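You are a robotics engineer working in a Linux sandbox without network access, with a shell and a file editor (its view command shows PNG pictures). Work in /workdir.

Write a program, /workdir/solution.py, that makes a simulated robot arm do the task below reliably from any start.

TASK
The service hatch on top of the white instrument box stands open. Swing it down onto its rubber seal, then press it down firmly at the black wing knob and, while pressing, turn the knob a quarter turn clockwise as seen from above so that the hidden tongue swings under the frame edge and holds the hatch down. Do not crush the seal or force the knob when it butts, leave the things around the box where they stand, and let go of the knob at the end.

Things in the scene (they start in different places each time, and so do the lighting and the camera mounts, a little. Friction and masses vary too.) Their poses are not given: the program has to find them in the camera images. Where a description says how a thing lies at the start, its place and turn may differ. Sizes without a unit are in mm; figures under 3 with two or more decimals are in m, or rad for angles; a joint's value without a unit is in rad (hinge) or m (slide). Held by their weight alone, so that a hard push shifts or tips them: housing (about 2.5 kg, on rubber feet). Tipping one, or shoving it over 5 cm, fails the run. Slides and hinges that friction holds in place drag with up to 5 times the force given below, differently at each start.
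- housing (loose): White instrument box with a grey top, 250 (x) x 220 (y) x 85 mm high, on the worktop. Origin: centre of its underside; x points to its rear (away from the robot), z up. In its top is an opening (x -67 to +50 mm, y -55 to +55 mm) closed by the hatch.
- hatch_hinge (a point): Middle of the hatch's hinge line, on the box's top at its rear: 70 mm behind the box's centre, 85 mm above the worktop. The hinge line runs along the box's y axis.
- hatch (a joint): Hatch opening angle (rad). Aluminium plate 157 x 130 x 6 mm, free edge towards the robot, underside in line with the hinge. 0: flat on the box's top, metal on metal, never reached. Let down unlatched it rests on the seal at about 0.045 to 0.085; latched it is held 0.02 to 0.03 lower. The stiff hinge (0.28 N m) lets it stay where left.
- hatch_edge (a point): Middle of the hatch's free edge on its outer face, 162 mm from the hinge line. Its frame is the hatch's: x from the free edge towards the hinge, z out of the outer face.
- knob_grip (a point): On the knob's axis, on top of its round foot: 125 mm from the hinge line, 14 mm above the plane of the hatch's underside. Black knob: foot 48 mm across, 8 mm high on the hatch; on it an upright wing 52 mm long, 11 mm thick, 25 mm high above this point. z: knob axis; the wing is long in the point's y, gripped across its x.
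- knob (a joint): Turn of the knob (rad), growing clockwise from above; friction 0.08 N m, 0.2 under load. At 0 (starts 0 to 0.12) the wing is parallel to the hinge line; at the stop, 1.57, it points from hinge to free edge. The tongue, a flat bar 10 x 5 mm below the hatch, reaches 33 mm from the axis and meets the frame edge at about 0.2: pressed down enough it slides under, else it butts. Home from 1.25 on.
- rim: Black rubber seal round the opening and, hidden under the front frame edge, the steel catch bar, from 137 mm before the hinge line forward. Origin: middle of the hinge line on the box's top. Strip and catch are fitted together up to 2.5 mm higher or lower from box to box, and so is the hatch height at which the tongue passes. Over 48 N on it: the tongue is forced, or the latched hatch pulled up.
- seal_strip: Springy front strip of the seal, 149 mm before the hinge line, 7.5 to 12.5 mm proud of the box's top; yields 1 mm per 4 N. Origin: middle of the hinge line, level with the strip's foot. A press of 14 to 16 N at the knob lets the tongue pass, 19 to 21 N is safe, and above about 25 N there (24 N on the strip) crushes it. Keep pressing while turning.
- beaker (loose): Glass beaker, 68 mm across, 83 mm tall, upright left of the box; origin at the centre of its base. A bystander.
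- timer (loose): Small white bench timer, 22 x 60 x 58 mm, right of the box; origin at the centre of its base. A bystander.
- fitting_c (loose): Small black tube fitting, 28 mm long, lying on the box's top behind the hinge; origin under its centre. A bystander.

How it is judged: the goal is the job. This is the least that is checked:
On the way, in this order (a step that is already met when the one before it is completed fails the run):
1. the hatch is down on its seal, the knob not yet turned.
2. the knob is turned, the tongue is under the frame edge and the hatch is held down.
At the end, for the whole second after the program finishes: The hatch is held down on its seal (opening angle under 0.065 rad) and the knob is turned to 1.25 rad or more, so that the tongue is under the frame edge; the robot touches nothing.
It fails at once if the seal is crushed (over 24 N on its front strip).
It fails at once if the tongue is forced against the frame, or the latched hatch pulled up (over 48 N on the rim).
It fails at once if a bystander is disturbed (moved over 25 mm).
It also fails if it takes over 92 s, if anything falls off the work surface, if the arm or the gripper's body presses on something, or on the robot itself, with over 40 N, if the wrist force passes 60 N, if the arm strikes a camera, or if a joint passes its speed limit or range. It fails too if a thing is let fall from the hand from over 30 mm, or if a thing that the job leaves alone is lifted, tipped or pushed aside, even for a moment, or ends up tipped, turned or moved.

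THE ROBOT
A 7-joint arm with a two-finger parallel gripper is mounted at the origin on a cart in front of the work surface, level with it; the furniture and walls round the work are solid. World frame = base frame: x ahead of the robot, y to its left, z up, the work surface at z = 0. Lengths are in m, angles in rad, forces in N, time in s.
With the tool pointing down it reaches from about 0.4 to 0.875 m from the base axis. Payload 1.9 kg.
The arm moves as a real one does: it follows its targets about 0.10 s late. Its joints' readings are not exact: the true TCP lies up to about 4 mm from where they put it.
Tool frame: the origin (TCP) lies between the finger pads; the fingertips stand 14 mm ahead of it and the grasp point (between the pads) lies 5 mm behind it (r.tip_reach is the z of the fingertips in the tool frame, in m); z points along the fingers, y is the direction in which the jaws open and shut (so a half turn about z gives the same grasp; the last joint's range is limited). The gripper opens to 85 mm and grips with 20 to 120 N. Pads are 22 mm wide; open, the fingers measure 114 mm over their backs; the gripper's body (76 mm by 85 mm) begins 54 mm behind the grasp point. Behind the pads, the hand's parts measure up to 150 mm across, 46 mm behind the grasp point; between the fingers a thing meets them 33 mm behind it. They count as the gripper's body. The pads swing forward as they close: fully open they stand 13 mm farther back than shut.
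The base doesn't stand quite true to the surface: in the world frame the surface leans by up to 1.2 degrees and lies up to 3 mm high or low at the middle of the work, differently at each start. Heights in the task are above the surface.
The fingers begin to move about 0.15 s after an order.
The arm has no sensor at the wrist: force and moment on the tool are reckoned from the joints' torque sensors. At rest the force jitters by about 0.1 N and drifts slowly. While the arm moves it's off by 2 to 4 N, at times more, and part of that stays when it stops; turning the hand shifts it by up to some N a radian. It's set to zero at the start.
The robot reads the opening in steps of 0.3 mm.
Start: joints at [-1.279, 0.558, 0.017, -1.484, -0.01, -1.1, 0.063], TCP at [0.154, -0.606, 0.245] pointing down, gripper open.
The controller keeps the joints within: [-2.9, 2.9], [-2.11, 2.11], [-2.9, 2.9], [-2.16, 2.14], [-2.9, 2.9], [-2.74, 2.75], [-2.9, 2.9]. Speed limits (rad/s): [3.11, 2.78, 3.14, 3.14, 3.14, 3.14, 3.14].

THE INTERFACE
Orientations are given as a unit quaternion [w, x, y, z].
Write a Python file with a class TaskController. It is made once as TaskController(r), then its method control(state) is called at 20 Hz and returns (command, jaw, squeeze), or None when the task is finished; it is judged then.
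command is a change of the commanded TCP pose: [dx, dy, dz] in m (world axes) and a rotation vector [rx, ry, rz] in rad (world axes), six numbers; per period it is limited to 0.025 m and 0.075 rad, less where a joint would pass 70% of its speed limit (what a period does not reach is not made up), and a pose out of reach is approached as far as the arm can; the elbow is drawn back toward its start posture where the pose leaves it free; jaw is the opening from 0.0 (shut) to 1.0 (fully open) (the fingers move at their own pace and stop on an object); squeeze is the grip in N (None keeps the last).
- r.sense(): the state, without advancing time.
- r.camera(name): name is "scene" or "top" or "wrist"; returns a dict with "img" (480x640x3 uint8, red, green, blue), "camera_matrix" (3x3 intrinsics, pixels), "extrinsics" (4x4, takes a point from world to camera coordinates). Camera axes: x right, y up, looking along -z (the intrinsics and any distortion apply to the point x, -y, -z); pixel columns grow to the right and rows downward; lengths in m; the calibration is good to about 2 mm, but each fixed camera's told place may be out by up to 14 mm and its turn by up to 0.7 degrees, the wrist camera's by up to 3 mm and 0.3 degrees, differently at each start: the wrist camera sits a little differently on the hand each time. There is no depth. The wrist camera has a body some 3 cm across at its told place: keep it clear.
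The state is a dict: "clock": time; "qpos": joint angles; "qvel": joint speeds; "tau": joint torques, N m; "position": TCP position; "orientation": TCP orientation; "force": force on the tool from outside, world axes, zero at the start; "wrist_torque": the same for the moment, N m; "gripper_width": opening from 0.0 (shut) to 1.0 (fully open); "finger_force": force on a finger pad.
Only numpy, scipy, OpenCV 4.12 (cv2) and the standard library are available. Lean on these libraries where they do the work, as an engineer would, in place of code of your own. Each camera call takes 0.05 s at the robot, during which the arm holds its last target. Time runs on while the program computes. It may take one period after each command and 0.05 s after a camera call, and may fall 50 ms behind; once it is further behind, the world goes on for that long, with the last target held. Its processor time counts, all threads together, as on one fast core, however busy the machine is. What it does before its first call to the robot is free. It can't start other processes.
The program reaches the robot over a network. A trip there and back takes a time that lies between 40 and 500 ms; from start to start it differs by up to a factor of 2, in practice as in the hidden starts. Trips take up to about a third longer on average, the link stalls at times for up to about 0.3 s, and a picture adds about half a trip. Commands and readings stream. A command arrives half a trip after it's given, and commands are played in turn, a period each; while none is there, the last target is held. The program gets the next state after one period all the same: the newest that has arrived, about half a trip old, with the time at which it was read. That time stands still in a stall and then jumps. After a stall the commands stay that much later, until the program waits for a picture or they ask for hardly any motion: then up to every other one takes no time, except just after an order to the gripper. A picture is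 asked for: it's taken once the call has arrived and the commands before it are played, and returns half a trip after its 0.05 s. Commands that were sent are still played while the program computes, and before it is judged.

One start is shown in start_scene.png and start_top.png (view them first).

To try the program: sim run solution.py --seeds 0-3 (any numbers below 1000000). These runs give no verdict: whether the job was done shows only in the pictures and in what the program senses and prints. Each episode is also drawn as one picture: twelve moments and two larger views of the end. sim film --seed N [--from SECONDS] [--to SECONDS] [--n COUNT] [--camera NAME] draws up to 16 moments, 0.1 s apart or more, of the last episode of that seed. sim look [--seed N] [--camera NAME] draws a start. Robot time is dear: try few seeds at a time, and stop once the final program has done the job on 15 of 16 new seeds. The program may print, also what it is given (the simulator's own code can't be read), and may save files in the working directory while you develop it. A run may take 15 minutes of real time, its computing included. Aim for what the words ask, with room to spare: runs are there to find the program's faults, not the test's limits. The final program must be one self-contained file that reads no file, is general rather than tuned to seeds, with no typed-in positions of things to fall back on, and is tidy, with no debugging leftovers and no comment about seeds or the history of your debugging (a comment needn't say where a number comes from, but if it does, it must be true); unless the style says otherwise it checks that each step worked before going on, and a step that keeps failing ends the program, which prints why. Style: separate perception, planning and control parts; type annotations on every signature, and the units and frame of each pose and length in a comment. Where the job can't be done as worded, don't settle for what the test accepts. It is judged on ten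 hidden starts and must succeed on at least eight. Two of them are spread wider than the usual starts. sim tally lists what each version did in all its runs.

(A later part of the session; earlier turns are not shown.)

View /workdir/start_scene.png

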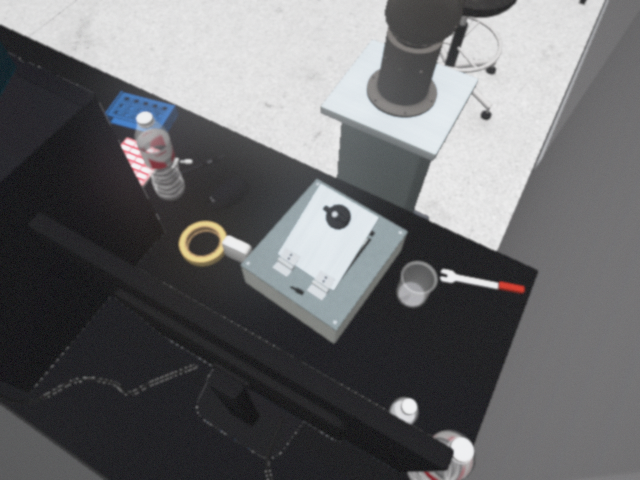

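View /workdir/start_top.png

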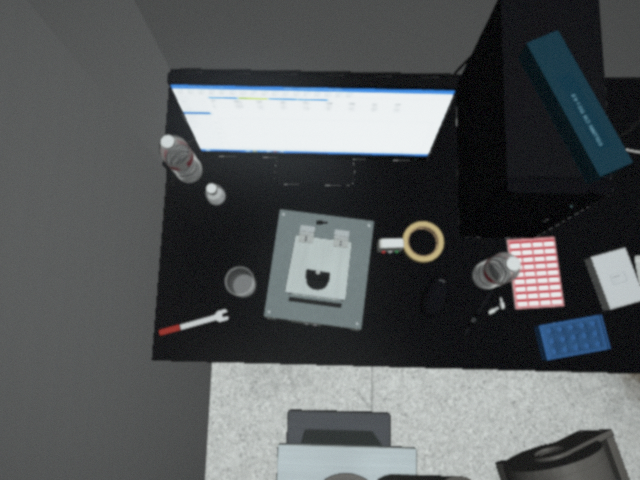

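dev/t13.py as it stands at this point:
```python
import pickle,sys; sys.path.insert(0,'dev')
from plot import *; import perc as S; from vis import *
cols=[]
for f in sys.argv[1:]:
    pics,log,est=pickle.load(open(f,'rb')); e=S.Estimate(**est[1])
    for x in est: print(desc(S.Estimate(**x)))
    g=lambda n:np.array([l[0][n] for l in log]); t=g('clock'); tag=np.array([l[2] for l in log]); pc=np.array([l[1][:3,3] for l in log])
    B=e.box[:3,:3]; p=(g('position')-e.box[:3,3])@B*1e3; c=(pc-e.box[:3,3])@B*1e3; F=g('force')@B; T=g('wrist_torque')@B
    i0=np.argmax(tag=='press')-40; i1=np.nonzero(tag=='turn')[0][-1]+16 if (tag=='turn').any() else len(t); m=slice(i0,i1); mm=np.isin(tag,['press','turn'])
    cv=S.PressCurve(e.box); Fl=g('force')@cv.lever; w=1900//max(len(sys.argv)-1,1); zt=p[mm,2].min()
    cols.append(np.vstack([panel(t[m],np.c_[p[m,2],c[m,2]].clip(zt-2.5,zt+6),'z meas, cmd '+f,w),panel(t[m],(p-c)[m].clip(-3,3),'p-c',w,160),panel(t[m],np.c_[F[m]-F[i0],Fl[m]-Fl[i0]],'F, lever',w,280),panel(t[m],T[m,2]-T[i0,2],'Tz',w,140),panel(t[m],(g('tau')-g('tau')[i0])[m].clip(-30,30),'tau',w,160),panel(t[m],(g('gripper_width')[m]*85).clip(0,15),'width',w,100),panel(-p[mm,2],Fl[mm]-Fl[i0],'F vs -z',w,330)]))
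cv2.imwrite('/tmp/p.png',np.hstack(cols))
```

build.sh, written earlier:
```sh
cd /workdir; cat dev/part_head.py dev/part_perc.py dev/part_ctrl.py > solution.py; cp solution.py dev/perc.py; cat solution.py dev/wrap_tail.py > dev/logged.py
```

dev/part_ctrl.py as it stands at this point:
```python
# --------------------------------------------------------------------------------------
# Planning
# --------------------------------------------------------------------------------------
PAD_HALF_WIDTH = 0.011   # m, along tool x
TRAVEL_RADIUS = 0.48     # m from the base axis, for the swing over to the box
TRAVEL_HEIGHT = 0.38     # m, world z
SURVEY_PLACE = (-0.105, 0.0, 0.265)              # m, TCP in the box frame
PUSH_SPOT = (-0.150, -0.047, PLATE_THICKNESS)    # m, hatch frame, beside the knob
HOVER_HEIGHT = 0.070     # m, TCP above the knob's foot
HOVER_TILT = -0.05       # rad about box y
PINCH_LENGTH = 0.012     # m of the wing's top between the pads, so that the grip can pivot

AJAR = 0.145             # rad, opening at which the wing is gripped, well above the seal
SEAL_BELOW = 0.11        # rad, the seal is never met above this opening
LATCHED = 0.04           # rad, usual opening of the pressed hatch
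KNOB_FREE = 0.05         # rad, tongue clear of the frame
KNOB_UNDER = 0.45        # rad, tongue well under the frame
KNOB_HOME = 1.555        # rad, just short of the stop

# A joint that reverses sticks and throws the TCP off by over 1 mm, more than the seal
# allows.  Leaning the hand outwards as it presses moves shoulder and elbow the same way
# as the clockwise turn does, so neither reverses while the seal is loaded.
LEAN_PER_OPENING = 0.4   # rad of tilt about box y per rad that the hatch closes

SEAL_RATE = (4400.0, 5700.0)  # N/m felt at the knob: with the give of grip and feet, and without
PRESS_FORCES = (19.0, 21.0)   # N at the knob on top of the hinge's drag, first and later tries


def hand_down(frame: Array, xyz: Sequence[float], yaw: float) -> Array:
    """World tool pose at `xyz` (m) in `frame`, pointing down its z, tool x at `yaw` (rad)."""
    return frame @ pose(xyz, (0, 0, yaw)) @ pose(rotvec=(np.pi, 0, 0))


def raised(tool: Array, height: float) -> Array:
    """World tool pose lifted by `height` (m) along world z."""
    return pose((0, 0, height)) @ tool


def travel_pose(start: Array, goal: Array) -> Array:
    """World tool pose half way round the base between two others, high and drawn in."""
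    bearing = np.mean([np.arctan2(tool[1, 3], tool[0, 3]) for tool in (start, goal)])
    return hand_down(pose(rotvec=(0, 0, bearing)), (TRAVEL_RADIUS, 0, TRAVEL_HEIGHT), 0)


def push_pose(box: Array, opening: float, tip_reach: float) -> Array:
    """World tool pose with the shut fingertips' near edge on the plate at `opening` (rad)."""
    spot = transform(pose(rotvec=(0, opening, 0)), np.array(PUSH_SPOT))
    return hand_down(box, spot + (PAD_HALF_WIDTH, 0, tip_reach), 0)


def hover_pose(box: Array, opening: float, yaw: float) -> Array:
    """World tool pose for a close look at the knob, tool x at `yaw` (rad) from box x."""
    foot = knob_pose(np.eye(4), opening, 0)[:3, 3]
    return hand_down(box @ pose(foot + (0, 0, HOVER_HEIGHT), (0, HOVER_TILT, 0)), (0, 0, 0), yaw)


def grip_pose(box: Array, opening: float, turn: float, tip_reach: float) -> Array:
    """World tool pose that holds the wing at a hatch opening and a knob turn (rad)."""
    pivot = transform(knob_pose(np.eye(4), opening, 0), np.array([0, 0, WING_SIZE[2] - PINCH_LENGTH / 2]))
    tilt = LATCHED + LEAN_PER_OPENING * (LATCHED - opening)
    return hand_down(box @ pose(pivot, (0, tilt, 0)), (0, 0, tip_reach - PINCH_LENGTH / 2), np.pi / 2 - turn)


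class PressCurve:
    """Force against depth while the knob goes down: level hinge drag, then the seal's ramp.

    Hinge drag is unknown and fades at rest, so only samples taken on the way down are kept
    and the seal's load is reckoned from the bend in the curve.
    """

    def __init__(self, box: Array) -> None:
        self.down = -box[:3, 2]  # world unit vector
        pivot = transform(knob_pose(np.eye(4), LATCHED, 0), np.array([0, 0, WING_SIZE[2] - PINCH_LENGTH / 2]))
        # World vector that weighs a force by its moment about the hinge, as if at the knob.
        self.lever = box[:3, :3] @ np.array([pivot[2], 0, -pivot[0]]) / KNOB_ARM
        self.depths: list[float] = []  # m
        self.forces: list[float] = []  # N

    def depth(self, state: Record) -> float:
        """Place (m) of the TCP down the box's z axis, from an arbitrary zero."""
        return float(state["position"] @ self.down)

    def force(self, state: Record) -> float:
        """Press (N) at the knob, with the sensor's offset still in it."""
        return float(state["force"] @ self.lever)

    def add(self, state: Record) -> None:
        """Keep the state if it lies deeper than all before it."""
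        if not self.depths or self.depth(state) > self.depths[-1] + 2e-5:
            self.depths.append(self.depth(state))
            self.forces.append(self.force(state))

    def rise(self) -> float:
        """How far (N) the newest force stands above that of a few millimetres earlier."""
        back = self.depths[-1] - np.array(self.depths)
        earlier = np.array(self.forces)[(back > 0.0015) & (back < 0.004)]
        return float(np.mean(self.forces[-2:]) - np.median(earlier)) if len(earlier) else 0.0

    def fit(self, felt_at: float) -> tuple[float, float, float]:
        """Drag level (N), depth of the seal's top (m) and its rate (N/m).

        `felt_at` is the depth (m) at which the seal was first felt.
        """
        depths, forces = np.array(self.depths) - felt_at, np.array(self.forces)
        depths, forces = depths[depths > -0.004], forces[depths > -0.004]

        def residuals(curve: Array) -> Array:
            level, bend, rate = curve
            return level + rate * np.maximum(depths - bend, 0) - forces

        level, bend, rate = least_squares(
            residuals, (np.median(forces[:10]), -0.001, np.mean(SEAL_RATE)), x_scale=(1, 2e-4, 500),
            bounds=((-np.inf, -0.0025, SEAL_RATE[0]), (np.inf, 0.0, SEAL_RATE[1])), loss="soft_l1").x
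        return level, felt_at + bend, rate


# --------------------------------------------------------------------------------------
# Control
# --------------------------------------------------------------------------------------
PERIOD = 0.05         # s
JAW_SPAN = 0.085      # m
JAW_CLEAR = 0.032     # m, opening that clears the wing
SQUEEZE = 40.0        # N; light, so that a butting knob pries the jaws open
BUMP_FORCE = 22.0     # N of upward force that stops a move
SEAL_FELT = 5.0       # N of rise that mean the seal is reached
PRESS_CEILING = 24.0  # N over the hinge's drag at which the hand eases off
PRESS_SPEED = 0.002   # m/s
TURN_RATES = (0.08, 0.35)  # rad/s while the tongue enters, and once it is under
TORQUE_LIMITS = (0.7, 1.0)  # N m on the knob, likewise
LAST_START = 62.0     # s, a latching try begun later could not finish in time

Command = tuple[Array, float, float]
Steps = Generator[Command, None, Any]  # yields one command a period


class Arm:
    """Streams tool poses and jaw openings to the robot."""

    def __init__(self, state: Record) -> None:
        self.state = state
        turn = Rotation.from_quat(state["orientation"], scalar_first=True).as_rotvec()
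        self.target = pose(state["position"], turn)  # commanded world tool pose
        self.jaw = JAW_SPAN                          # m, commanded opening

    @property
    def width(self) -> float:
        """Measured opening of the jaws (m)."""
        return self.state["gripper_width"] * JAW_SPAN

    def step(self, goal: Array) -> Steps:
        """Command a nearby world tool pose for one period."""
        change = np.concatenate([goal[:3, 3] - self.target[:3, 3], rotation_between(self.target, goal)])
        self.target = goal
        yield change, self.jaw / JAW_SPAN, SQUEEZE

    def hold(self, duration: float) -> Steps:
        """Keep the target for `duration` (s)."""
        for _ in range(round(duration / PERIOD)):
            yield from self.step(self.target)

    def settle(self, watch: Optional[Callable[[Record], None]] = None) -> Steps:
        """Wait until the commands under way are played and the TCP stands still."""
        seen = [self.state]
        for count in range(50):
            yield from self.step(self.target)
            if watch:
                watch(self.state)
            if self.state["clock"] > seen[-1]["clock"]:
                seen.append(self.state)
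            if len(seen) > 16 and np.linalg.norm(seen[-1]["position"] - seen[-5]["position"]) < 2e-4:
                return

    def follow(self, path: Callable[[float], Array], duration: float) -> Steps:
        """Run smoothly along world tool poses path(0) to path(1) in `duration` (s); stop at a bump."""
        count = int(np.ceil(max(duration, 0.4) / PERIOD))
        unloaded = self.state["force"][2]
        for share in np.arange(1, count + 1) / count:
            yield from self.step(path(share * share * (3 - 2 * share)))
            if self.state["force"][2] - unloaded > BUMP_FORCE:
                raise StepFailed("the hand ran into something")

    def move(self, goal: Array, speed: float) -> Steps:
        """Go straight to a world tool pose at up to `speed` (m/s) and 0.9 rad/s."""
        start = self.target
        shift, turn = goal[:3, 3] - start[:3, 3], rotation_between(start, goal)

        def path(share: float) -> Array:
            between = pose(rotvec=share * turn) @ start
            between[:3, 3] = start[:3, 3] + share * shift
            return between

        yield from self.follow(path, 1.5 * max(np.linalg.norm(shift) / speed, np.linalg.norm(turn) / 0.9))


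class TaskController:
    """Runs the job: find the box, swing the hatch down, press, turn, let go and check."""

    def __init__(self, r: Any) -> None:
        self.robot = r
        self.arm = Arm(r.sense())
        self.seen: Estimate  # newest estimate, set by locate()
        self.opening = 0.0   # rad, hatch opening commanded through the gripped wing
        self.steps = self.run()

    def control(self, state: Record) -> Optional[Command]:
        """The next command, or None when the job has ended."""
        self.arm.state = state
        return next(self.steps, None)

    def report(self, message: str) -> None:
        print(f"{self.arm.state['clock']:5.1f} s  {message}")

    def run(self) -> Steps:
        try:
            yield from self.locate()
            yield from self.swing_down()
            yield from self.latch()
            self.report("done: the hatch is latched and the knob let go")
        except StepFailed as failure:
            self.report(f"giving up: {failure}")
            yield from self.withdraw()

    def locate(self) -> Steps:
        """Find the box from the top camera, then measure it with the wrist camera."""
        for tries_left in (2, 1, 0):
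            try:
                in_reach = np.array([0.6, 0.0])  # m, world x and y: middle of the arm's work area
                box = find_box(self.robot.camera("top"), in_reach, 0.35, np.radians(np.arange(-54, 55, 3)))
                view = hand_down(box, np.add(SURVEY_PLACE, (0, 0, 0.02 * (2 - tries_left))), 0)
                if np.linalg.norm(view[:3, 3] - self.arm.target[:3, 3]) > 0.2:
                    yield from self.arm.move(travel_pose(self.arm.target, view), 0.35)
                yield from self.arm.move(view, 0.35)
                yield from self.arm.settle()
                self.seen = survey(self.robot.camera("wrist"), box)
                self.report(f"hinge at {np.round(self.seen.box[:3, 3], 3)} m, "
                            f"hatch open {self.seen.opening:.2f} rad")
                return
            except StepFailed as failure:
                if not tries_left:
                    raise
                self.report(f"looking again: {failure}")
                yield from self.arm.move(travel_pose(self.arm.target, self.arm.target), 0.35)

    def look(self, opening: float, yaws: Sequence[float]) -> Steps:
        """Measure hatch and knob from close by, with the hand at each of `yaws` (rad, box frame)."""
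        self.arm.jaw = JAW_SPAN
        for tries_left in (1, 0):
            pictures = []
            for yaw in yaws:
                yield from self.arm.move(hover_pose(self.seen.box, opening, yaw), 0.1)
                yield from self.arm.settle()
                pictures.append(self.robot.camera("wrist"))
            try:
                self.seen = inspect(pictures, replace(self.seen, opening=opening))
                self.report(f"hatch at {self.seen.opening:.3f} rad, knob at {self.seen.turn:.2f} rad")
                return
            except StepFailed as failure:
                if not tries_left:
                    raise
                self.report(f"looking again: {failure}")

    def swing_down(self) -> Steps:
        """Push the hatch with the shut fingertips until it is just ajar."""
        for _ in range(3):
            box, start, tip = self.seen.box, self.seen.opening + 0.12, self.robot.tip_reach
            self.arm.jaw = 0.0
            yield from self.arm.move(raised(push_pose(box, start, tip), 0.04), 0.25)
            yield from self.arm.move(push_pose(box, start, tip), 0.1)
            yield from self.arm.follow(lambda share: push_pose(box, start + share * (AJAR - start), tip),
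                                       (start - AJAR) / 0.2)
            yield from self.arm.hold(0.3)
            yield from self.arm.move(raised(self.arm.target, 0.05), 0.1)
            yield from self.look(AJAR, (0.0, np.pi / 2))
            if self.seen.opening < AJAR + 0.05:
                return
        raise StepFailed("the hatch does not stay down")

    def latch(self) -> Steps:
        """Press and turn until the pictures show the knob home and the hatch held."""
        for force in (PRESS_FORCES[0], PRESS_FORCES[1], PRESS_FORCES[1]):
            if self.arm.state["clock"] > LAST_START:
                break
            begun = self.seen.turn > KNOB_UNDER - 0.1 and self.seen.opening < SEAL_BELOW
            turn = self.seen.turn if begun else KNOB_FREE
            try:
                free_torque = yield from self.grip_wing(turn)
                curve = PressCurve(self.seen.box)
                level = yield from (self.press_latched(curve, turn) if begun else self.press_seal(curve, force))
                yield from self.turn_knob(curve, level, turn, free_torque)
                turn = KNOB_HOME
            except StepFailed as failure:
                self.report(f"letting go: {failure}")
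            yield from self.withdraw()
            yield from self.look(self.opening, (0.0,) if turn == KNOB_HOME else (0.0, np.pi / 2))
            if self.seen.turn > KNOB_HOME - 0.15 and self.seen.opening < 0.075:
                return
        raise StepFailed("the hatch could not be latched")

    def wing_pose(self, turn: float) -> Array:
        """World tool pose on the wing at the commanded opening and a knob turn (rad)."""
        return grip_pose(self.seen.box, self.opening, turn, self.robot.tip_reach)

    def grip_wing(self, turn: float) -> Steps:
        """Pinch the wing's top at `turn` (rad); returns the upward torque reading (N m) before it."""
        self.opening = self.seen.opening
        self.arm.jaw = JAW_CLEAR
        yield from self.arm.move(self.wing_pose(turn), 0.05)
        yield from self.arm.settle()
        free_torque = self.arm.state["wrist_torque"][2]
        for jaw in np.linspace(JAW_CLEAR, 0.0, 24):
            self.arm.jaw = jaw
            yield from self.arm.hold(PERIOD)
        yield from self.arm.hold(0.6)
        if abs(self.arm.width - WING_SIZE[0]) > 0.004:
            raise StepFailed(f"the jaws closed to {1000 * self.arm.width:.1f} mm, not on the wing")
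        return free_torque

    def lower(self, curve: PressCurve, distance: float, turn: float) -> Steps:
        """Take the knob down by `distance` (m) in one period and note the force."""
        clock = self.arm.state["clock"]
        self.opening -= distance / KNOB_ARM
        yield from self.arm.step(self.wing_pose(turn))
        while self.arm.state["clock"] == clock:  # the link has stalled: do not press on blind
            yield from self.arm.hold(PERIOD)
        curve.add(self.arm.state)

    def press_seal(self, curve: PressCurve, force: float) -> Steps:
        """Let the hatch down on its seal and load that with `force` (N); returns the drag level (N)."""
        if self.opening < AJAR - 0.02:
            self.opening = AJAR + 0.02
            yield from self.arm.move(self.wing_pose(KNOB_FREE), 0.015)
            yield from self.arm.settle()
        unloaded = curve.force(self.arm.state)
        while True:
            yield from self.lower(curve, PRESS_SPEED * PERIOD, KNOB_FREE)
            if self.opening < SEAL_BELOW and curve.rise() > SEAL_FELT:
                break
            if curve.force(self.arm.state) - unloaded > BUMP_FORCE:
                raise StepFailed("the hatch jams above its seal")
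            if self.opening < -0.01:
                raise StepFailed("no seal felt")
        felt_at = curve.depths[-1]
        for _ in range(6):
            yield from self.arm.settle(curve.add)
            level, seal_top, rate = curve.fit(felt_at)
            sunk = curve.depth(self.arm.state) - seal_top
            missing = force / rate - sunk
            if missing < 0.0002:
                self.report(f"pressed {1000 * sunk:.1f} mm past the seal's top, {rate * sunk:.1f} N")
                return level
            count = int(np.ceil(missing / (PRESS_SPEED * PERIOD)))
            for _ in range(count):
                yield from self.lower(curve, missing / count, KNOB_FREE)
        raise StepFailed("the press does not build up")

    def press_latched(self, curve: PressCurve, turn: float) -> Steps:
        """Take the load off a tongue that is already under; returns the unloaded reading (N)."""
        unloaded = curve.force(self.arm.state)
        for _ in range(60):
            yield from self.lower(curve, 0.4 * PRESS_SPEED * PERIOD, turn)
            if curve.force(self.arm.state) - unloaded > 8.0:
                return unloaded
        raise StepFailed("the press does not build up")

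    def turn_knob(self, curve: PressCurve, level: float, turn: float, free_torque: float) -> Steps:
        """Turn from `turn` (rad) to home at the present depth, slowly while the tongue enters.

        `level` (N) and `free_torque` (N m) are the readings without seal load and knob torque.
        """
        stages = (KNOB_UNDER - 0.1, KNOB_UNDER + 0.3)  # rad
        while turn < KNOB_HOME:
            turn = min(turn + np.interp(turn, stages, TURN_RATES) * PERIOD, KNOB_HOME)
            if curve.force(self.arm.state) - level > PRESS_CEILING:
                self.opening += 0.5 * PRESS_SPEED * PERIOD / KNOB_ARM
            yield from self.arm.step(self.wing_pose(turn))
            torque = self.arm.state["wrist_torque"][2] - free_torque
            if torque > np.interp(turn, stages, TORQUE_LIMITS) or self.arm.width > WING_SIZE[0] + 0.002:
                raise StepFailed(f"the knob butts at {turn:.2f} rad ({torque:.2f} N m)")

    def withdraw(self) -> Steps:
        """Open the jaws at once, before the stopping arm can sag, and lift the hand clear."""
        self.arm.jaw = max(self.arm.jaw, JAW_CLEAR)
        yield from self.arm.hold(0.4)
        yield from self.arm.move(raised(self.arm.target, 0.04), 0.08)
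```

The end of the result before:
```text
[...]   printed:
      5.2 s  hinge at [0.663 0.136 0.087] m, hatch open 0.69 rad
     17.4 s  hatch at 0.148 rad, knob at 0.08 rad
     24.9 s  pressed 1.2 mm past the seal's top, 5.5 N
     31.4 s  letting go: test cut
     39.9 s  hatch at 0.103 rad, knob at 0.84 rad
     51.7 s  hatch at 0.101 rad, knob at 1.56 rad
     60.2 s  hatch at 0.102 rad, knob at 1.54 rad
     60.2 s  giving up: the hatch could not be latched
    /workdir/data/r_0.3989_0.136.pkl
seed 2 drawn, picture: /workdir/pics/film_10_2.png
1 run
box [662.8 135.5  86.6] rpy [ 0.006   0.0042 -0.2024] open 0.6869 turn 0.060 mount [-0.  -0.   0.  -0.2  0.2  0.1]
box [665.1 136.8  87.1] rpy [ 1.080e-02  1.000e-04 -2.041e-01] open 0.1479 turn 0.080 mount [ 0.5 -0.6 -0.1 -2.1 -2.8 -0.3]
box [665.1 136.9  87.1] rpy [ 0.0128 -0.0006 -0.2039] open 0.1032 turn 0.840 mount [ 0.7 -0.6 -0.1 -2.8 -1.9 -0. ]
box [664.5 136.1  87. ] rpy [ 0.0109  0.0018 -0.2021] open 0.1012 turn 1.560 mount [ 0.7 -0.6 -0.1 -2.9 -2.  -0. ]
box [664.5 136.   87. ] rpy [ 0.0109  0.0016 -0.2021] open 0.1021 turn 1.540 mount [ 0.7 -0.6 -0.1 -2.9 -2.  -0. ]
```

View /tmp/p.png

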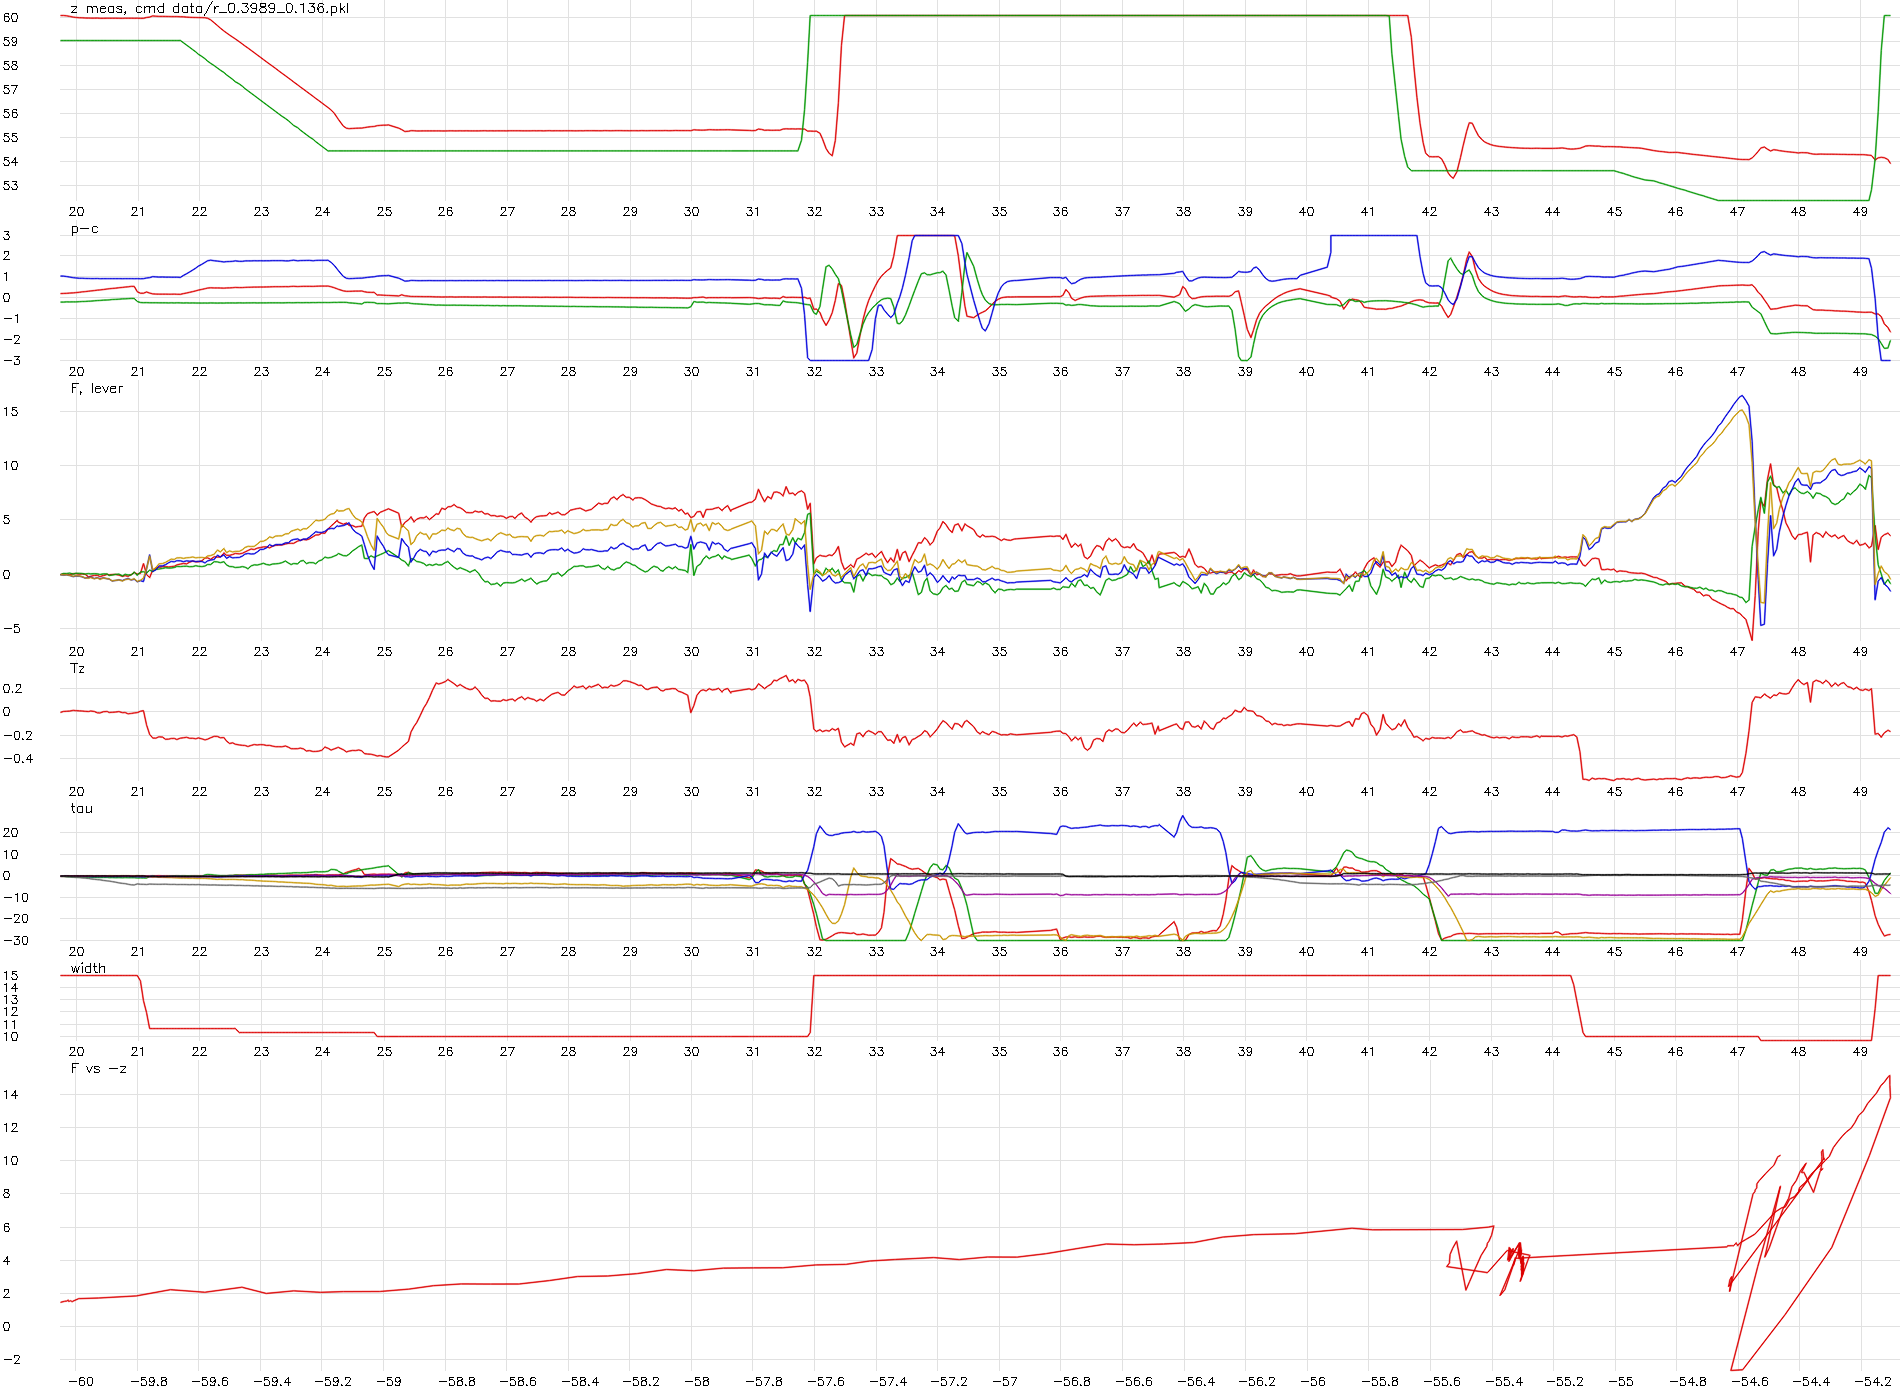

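```bash
cd /workdir; python3 - <<'E'
def sub(s,a,b):
    assert s.count(a)==1,a
    return s.replace(a,b)
s=open('dev/part_ctrl.py').read()
a=s.index("    def fit(self, felt_at"); b=s.index("# ----",a)
s=s[:a]+'''    def fit(self) -> tuple[float, float, float]:
        """Drag level (N), depth of the seal's top (m) and its rate (N/m), from the last 7.5 mm.

        While the curve has no bend yet, the seal's top comes out at the newest depth.
        """
        depths, forces = np.array(self.depths), np.array(self.forces)
        recent = depths > depths[-1] - 0.0075
        tops, rates = (grid.ravel() for grid in np.meshgrid(depths[-1] - np.arange(0, 0.006, 5e-5),
                                                            np.linspace(*SEAL_RATE, 7)))
        drag = forces[recent] - rates[:, None] * np.maximum(depths[recent] - tops[:, None], 0)
        levels = np.median(drag, axis=1)
        best = np.argmin(np.abs(drag - levels[:, None]).mean(axis=1))
        return levels[best], tops[best], rates[best]


'''+s[b:]
s=sub(s,'''        felt_at = curve.depths[-1]
        for _ in range(6):''','''        for _ in range(8):''')
s=sub(s,"curve.fit(felt_at)","curve.fit()")
s=sub(s,'''            count = int(np.ceil(missing / (PRESS_SPEED * PERIOD)))
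            for _ in range(count):
                yield from self.lower(curve, missing / count, KNOB_FREE)''','''            stroke = min(missing, 0.003)
            count = int(np.ceil(stroke / (PRESS_SPEED * PERIOD)))
            for _ in range(count):
                yield from self.lower(curve, stroke / count, KNOB_FREE)''')
s=sub(s,'''KNOB_FREE = 0.05 ''','''HELD_BELOW = 0.075       # rad, with the knob turned: tongue under the frame, not on top of it
KNOB_FREE = 0.05 ''')
s=sub(s,'''KNOB_UNDER = 0.45        # rad, tongue well under the frame''','''KNOB_ENTERED = 0.30      # rad, tongue past the frame's edge
KNOB_UNDER = 0.75        # rad, tongue well under the frame''')
a=s.index("    def latch(self)"); b=s.index("    def wing_pose")
s=s[:a]+'''    def latch(self) -> Steps:
        """Press and turn until the pictures show the knob home and the hatch held."""
        for force in PRESS_FORCES:
            if self.arm.state["clock"] > LAST_START:
                break
            try:
                yield from self.press_and_turn(force)
                yaws = (0.0,)
            except StepFailed as failure:
                self.report(f"letting go: {failure}")
                yaws = (0.0, np.pi / 2)
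            yield from self.withdraw()
            yield from self.look(self.opening, yaws)
            if self.seen.turn > KNOB_HOME - 0.1 and self.seen.opening < HELD_BELOW:
                return
        raise StepFailed("the hatch could not be latched")

    def press_and_turn(self, force: float) -> Steps:
        """One try at latching with a press of `force` (N), from however the knob was left."""
        entered = self.seen.turn > KNOB_ENTERED
        turn = self.seen.turn if entered else KNOB_FREE
        yield from self.grip_wing(turn)
        curve = PressCurve(self.seen.box)
        if entered and self.seen.opening < HELD_BELOW:
            level = yield from self.press_latched(curve, turn)
        else:
            if entered or self.opening < AJAR - 0.02:
                self.opening, turn = AJAR + 0.01, KNOB_FREE
                yield from self.arm.move(self.wing_pose(turn), 0.015)
                yield from self.arm.settle()
            level = yield from self.press_seal(curve, force)
        yield from self.turn_knob(curve, level, turn)

'''+s[b:]
s=sub(s,'''        if self.opening < AJAR - 0.02:
            self.opening = AJAR + 0.02
            yield from self.arm.move(self.wing_pose(KNOB_FREE), 0.015)
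            yield from self.arm.settle()
''','')
s=sub(s,'''"""Pinch the wing's top at `turn` (rad); returns the upward torque reading (N m) before it."""''','''"""Pinch the wing's top at a knob turn (rad)."""''')
s=sub(s,'''        self.arm.jaw = JAW_CLEAR
        yield from self.arm.move(self.wing_pose(turn), 0.05)
        yield from self.arm.settle()
        free_torque = self.arm.state["wrist_torque"][2]
''','''        yield from self.arm.move(hover_pose(self.seen.box, self.opening, np.pi / 2 - turn), 0.1)
        self.arm.jaw = JAW_CLEAR
        yield from self.arm.move(self.wing_pose(turn), 0.05)
        yield from self.arm.settle()
''')
s=sub(s,"        return free_torque\n","")
s=sub(s,'''                pictures.append(self.robot.camera("wrist"))
''','''                self.idle_torque[yaw] = self.arm.state["wrist_torque"][2]
                pictures.append(self.robot.camera("wrist"))
''')
s=sub(s,'''        self.steps = self.run()''','''        self.idle_torque: dict[float, float] = {}  # N m about world z read unloaded, by hand yaw
        self.steps = self.run()''')
a=s.index("    def turn_knob"); b=s.index("    def withdraw")
s=s[:a]+'''    def turn_knob(self, curve: PressCurve, level: float, turn: float) -> Steps:
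        """Turn from `turn` (rad) to home at the present depth, slowly while the tongue enters.

        `level` (N) is the force reading without the seal's load.
        """
        stages = (KNOB_ENTERED + 0.05, KNOB_UNDER)
        idle = (self.idle_torque[np.pi / 2], self.idle_torque[0.0])
        while turn < KNOB_HOME:
            turn = min(turn + np.interp(turn, stages, TURN_RATES) * PERIOD, KNOB_HOME)
            if curve.force(self.arm.state) - level > PRESS_CEILING:
                self.opening += 0.5 * PRESS_SPEED * PERIOD / KNOB_ARM
            yield from self.arm.step(self.wing_pose(turn))
            torque = self.arm.state["wrist_torque"][2] - np.interp(turn, (0, np.pi / 2), idle)
            if torque > np.interp(turn, stages, TORQUE_LIMITS) or self.arm.width > WING_SIZE[0] + 0.001:
                raise StepFailed(f"the knob butts at {turn:.2f} rad ({torque:.2f} N m)")

'''+s[b:]
s=sub(s,"PRESS_FORCES = (19.0, 21.0)   # N at the knob on top of the hinge's drag, first and later tries","PRESS_FORCES = (19.0, 20.5, 20.5)  # N at the knob on top of the hinge's drag, try by try")
open('dev/part_ctrl.py','w').write(s)
E
sh dev/build.sh
cat > dev/t17.py <<'E'
import pickle,sys,glob,time; sys.path.insert(0,'dev')
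import perc as S,numpy as np
for f in sys.argv[1:]:
    pics,log,est=pickle.load(open(f,'rb')); c=S.PressCurve(est[1]['box']); out=[]; mx=0; last=0
    for st,T,tag in log:
        if tag=='turn': break
        if tag=='press':
            c.add(st)
            if len(c.depths)>25 and c.depths[-1]>last+.001: last=c.depths[-1]; l,top,r=c.fit(); out.append(f'{(c.depths[-1]-top)*1e3:.1f}/{c.rise():.1f}')
            elif not last: last=-1
    l,top,r=c.fit(); print(f,out,'final',round((c.depths[-1]-top)*1e3,2),round(r),round(c.forces[-1]-l,1))
E
python3 dev/t17.py data/r_*.pkl
python3 - <<'E'
s=open('/workdir/dev/logged.py').read()
s=s.replace("            if self.opening < SEAL_BELOW and","            if force<20 and self.opening<.06: return curve.force(self.arm.state)\n            if self.opening < SEAL_BELOW and")
open('/workdir/dev/test_butt.py','w').write(s)
E
sim run dev/test_butt.py --seeds 2 | tee /tmp/o; python3 dev/t13.py $(grep -o 'data/r_.*pkl' /tmp/o)
```

View /tmp/p.png

```text
data/r_0.2957_0.105.pkl ['0.3/1.3', '0.5/1.4', '0.8/2.0', '0.2/0.5', '0.3/0.5', '0.3/0.6', '0.5/1.0', '0.5/0.2', '1.3/4.1', '2.3/9.6', '3.3/11.2', '4.2/10.4'] final 4.5 4400 19.1
data/r_0.3805_0.193.pkl ['0.2/1.2', '0.5/1.9', '0.8/2.4', '1.0/2.1', '1.2/0.4', '0.7/0.6', '0.3/0.4', '0.3/0.2', '0.4/0.9', '0.6/2.7', '1.8/6.6'] final 2.5 4400 9.9
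data/r_0.3989_0.136.pkl ['0.5/1.7', '0.8/2.4', '1.5/2.8'] final 1.5 4400 3.4
data/r_0.4002_0.193.pkl ['0.2/1.4', '0.5/2.0', '1.0/2.4', '1.2/2.1', '1.3/1.2', '0.7/0.7', '0.3/0.6', '0.2/0.1', '0.5/1.0', '1.0/3.4', '2.0/8.0', '3.0/12.1', '4.1/11.7'] final 4.4 4400 19.9
data/r_0.4557_0.135.pkl ['0.6/1.9', '0.8/2.9', '1.3/3.1', '1.3/2.5', '0.7/0.7', '1.2/0.5', '0.3/0.4', '0.3/0.2', '0.5/1.9', '1.4/7.7', '2.5/12.3', '3.6/13.7'] final 3.7 5050 18.7
seed 2: ran (67.43 s, 0.06 s of it while the program computed)
  peaks (forces smoothed over 0.04 s; joint_speed as a share of its limit): {'wrist_N': 13.76, 'joint_speed': 0.25}
  printed:
      5.2 s  hinge at [0.663 0.136 0.087] m, hatch open 0.69 rad
     17.4 s  hatch at 0.148 rad, knob at 0.08 rad
     31.4 s  letting go: the knob butts at 0.31 rad (0.71 N m)
     40.7 s  hatch at 0.051 rad, knob at 0.24 rad
     55.3 s  letting go: the hatch jams above its seal
     64.5 s  hatch at 0.046 rad, knob at 0.08 rad
     64.5 s  giving up: the hatch could not be latched
    /workdir/data/r_0.3384_0.136.pkl
seed 2 drawn, picture: /workdir/pics/film_11_2.png
1 run
box [662.8 135.5  86.6] rpy [ 0.006   0.0042 -0.2024] open 0.6869 turn 0.060 mount [-0.  -0.   0.  -0.2  0.2  0.1]
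box [665.1 136.8  87.1] rpy [ 1.080e-02  1.000e-04 -2.041e-01] open 0.1479 turn 0.080 mount [ 0.5 -0.6 -0.1 -2.1 -2.8 -0.3]
box [665.3 137.   87.1] rpy [ 0.0107  0.0013 -0.2039] open 0.0510 turn 0.240 mount [ 0.4 -1.  -0.2 -1.1 -2.9 -0.3]
box [663.9 137.2  87.1] rpy [ 0.0109  0.0014 -0.1807] open 0.0461 turn 0.080 mount [ 0.3 -1.2 -0.3 -0.6 -3.1 -0.4]
```

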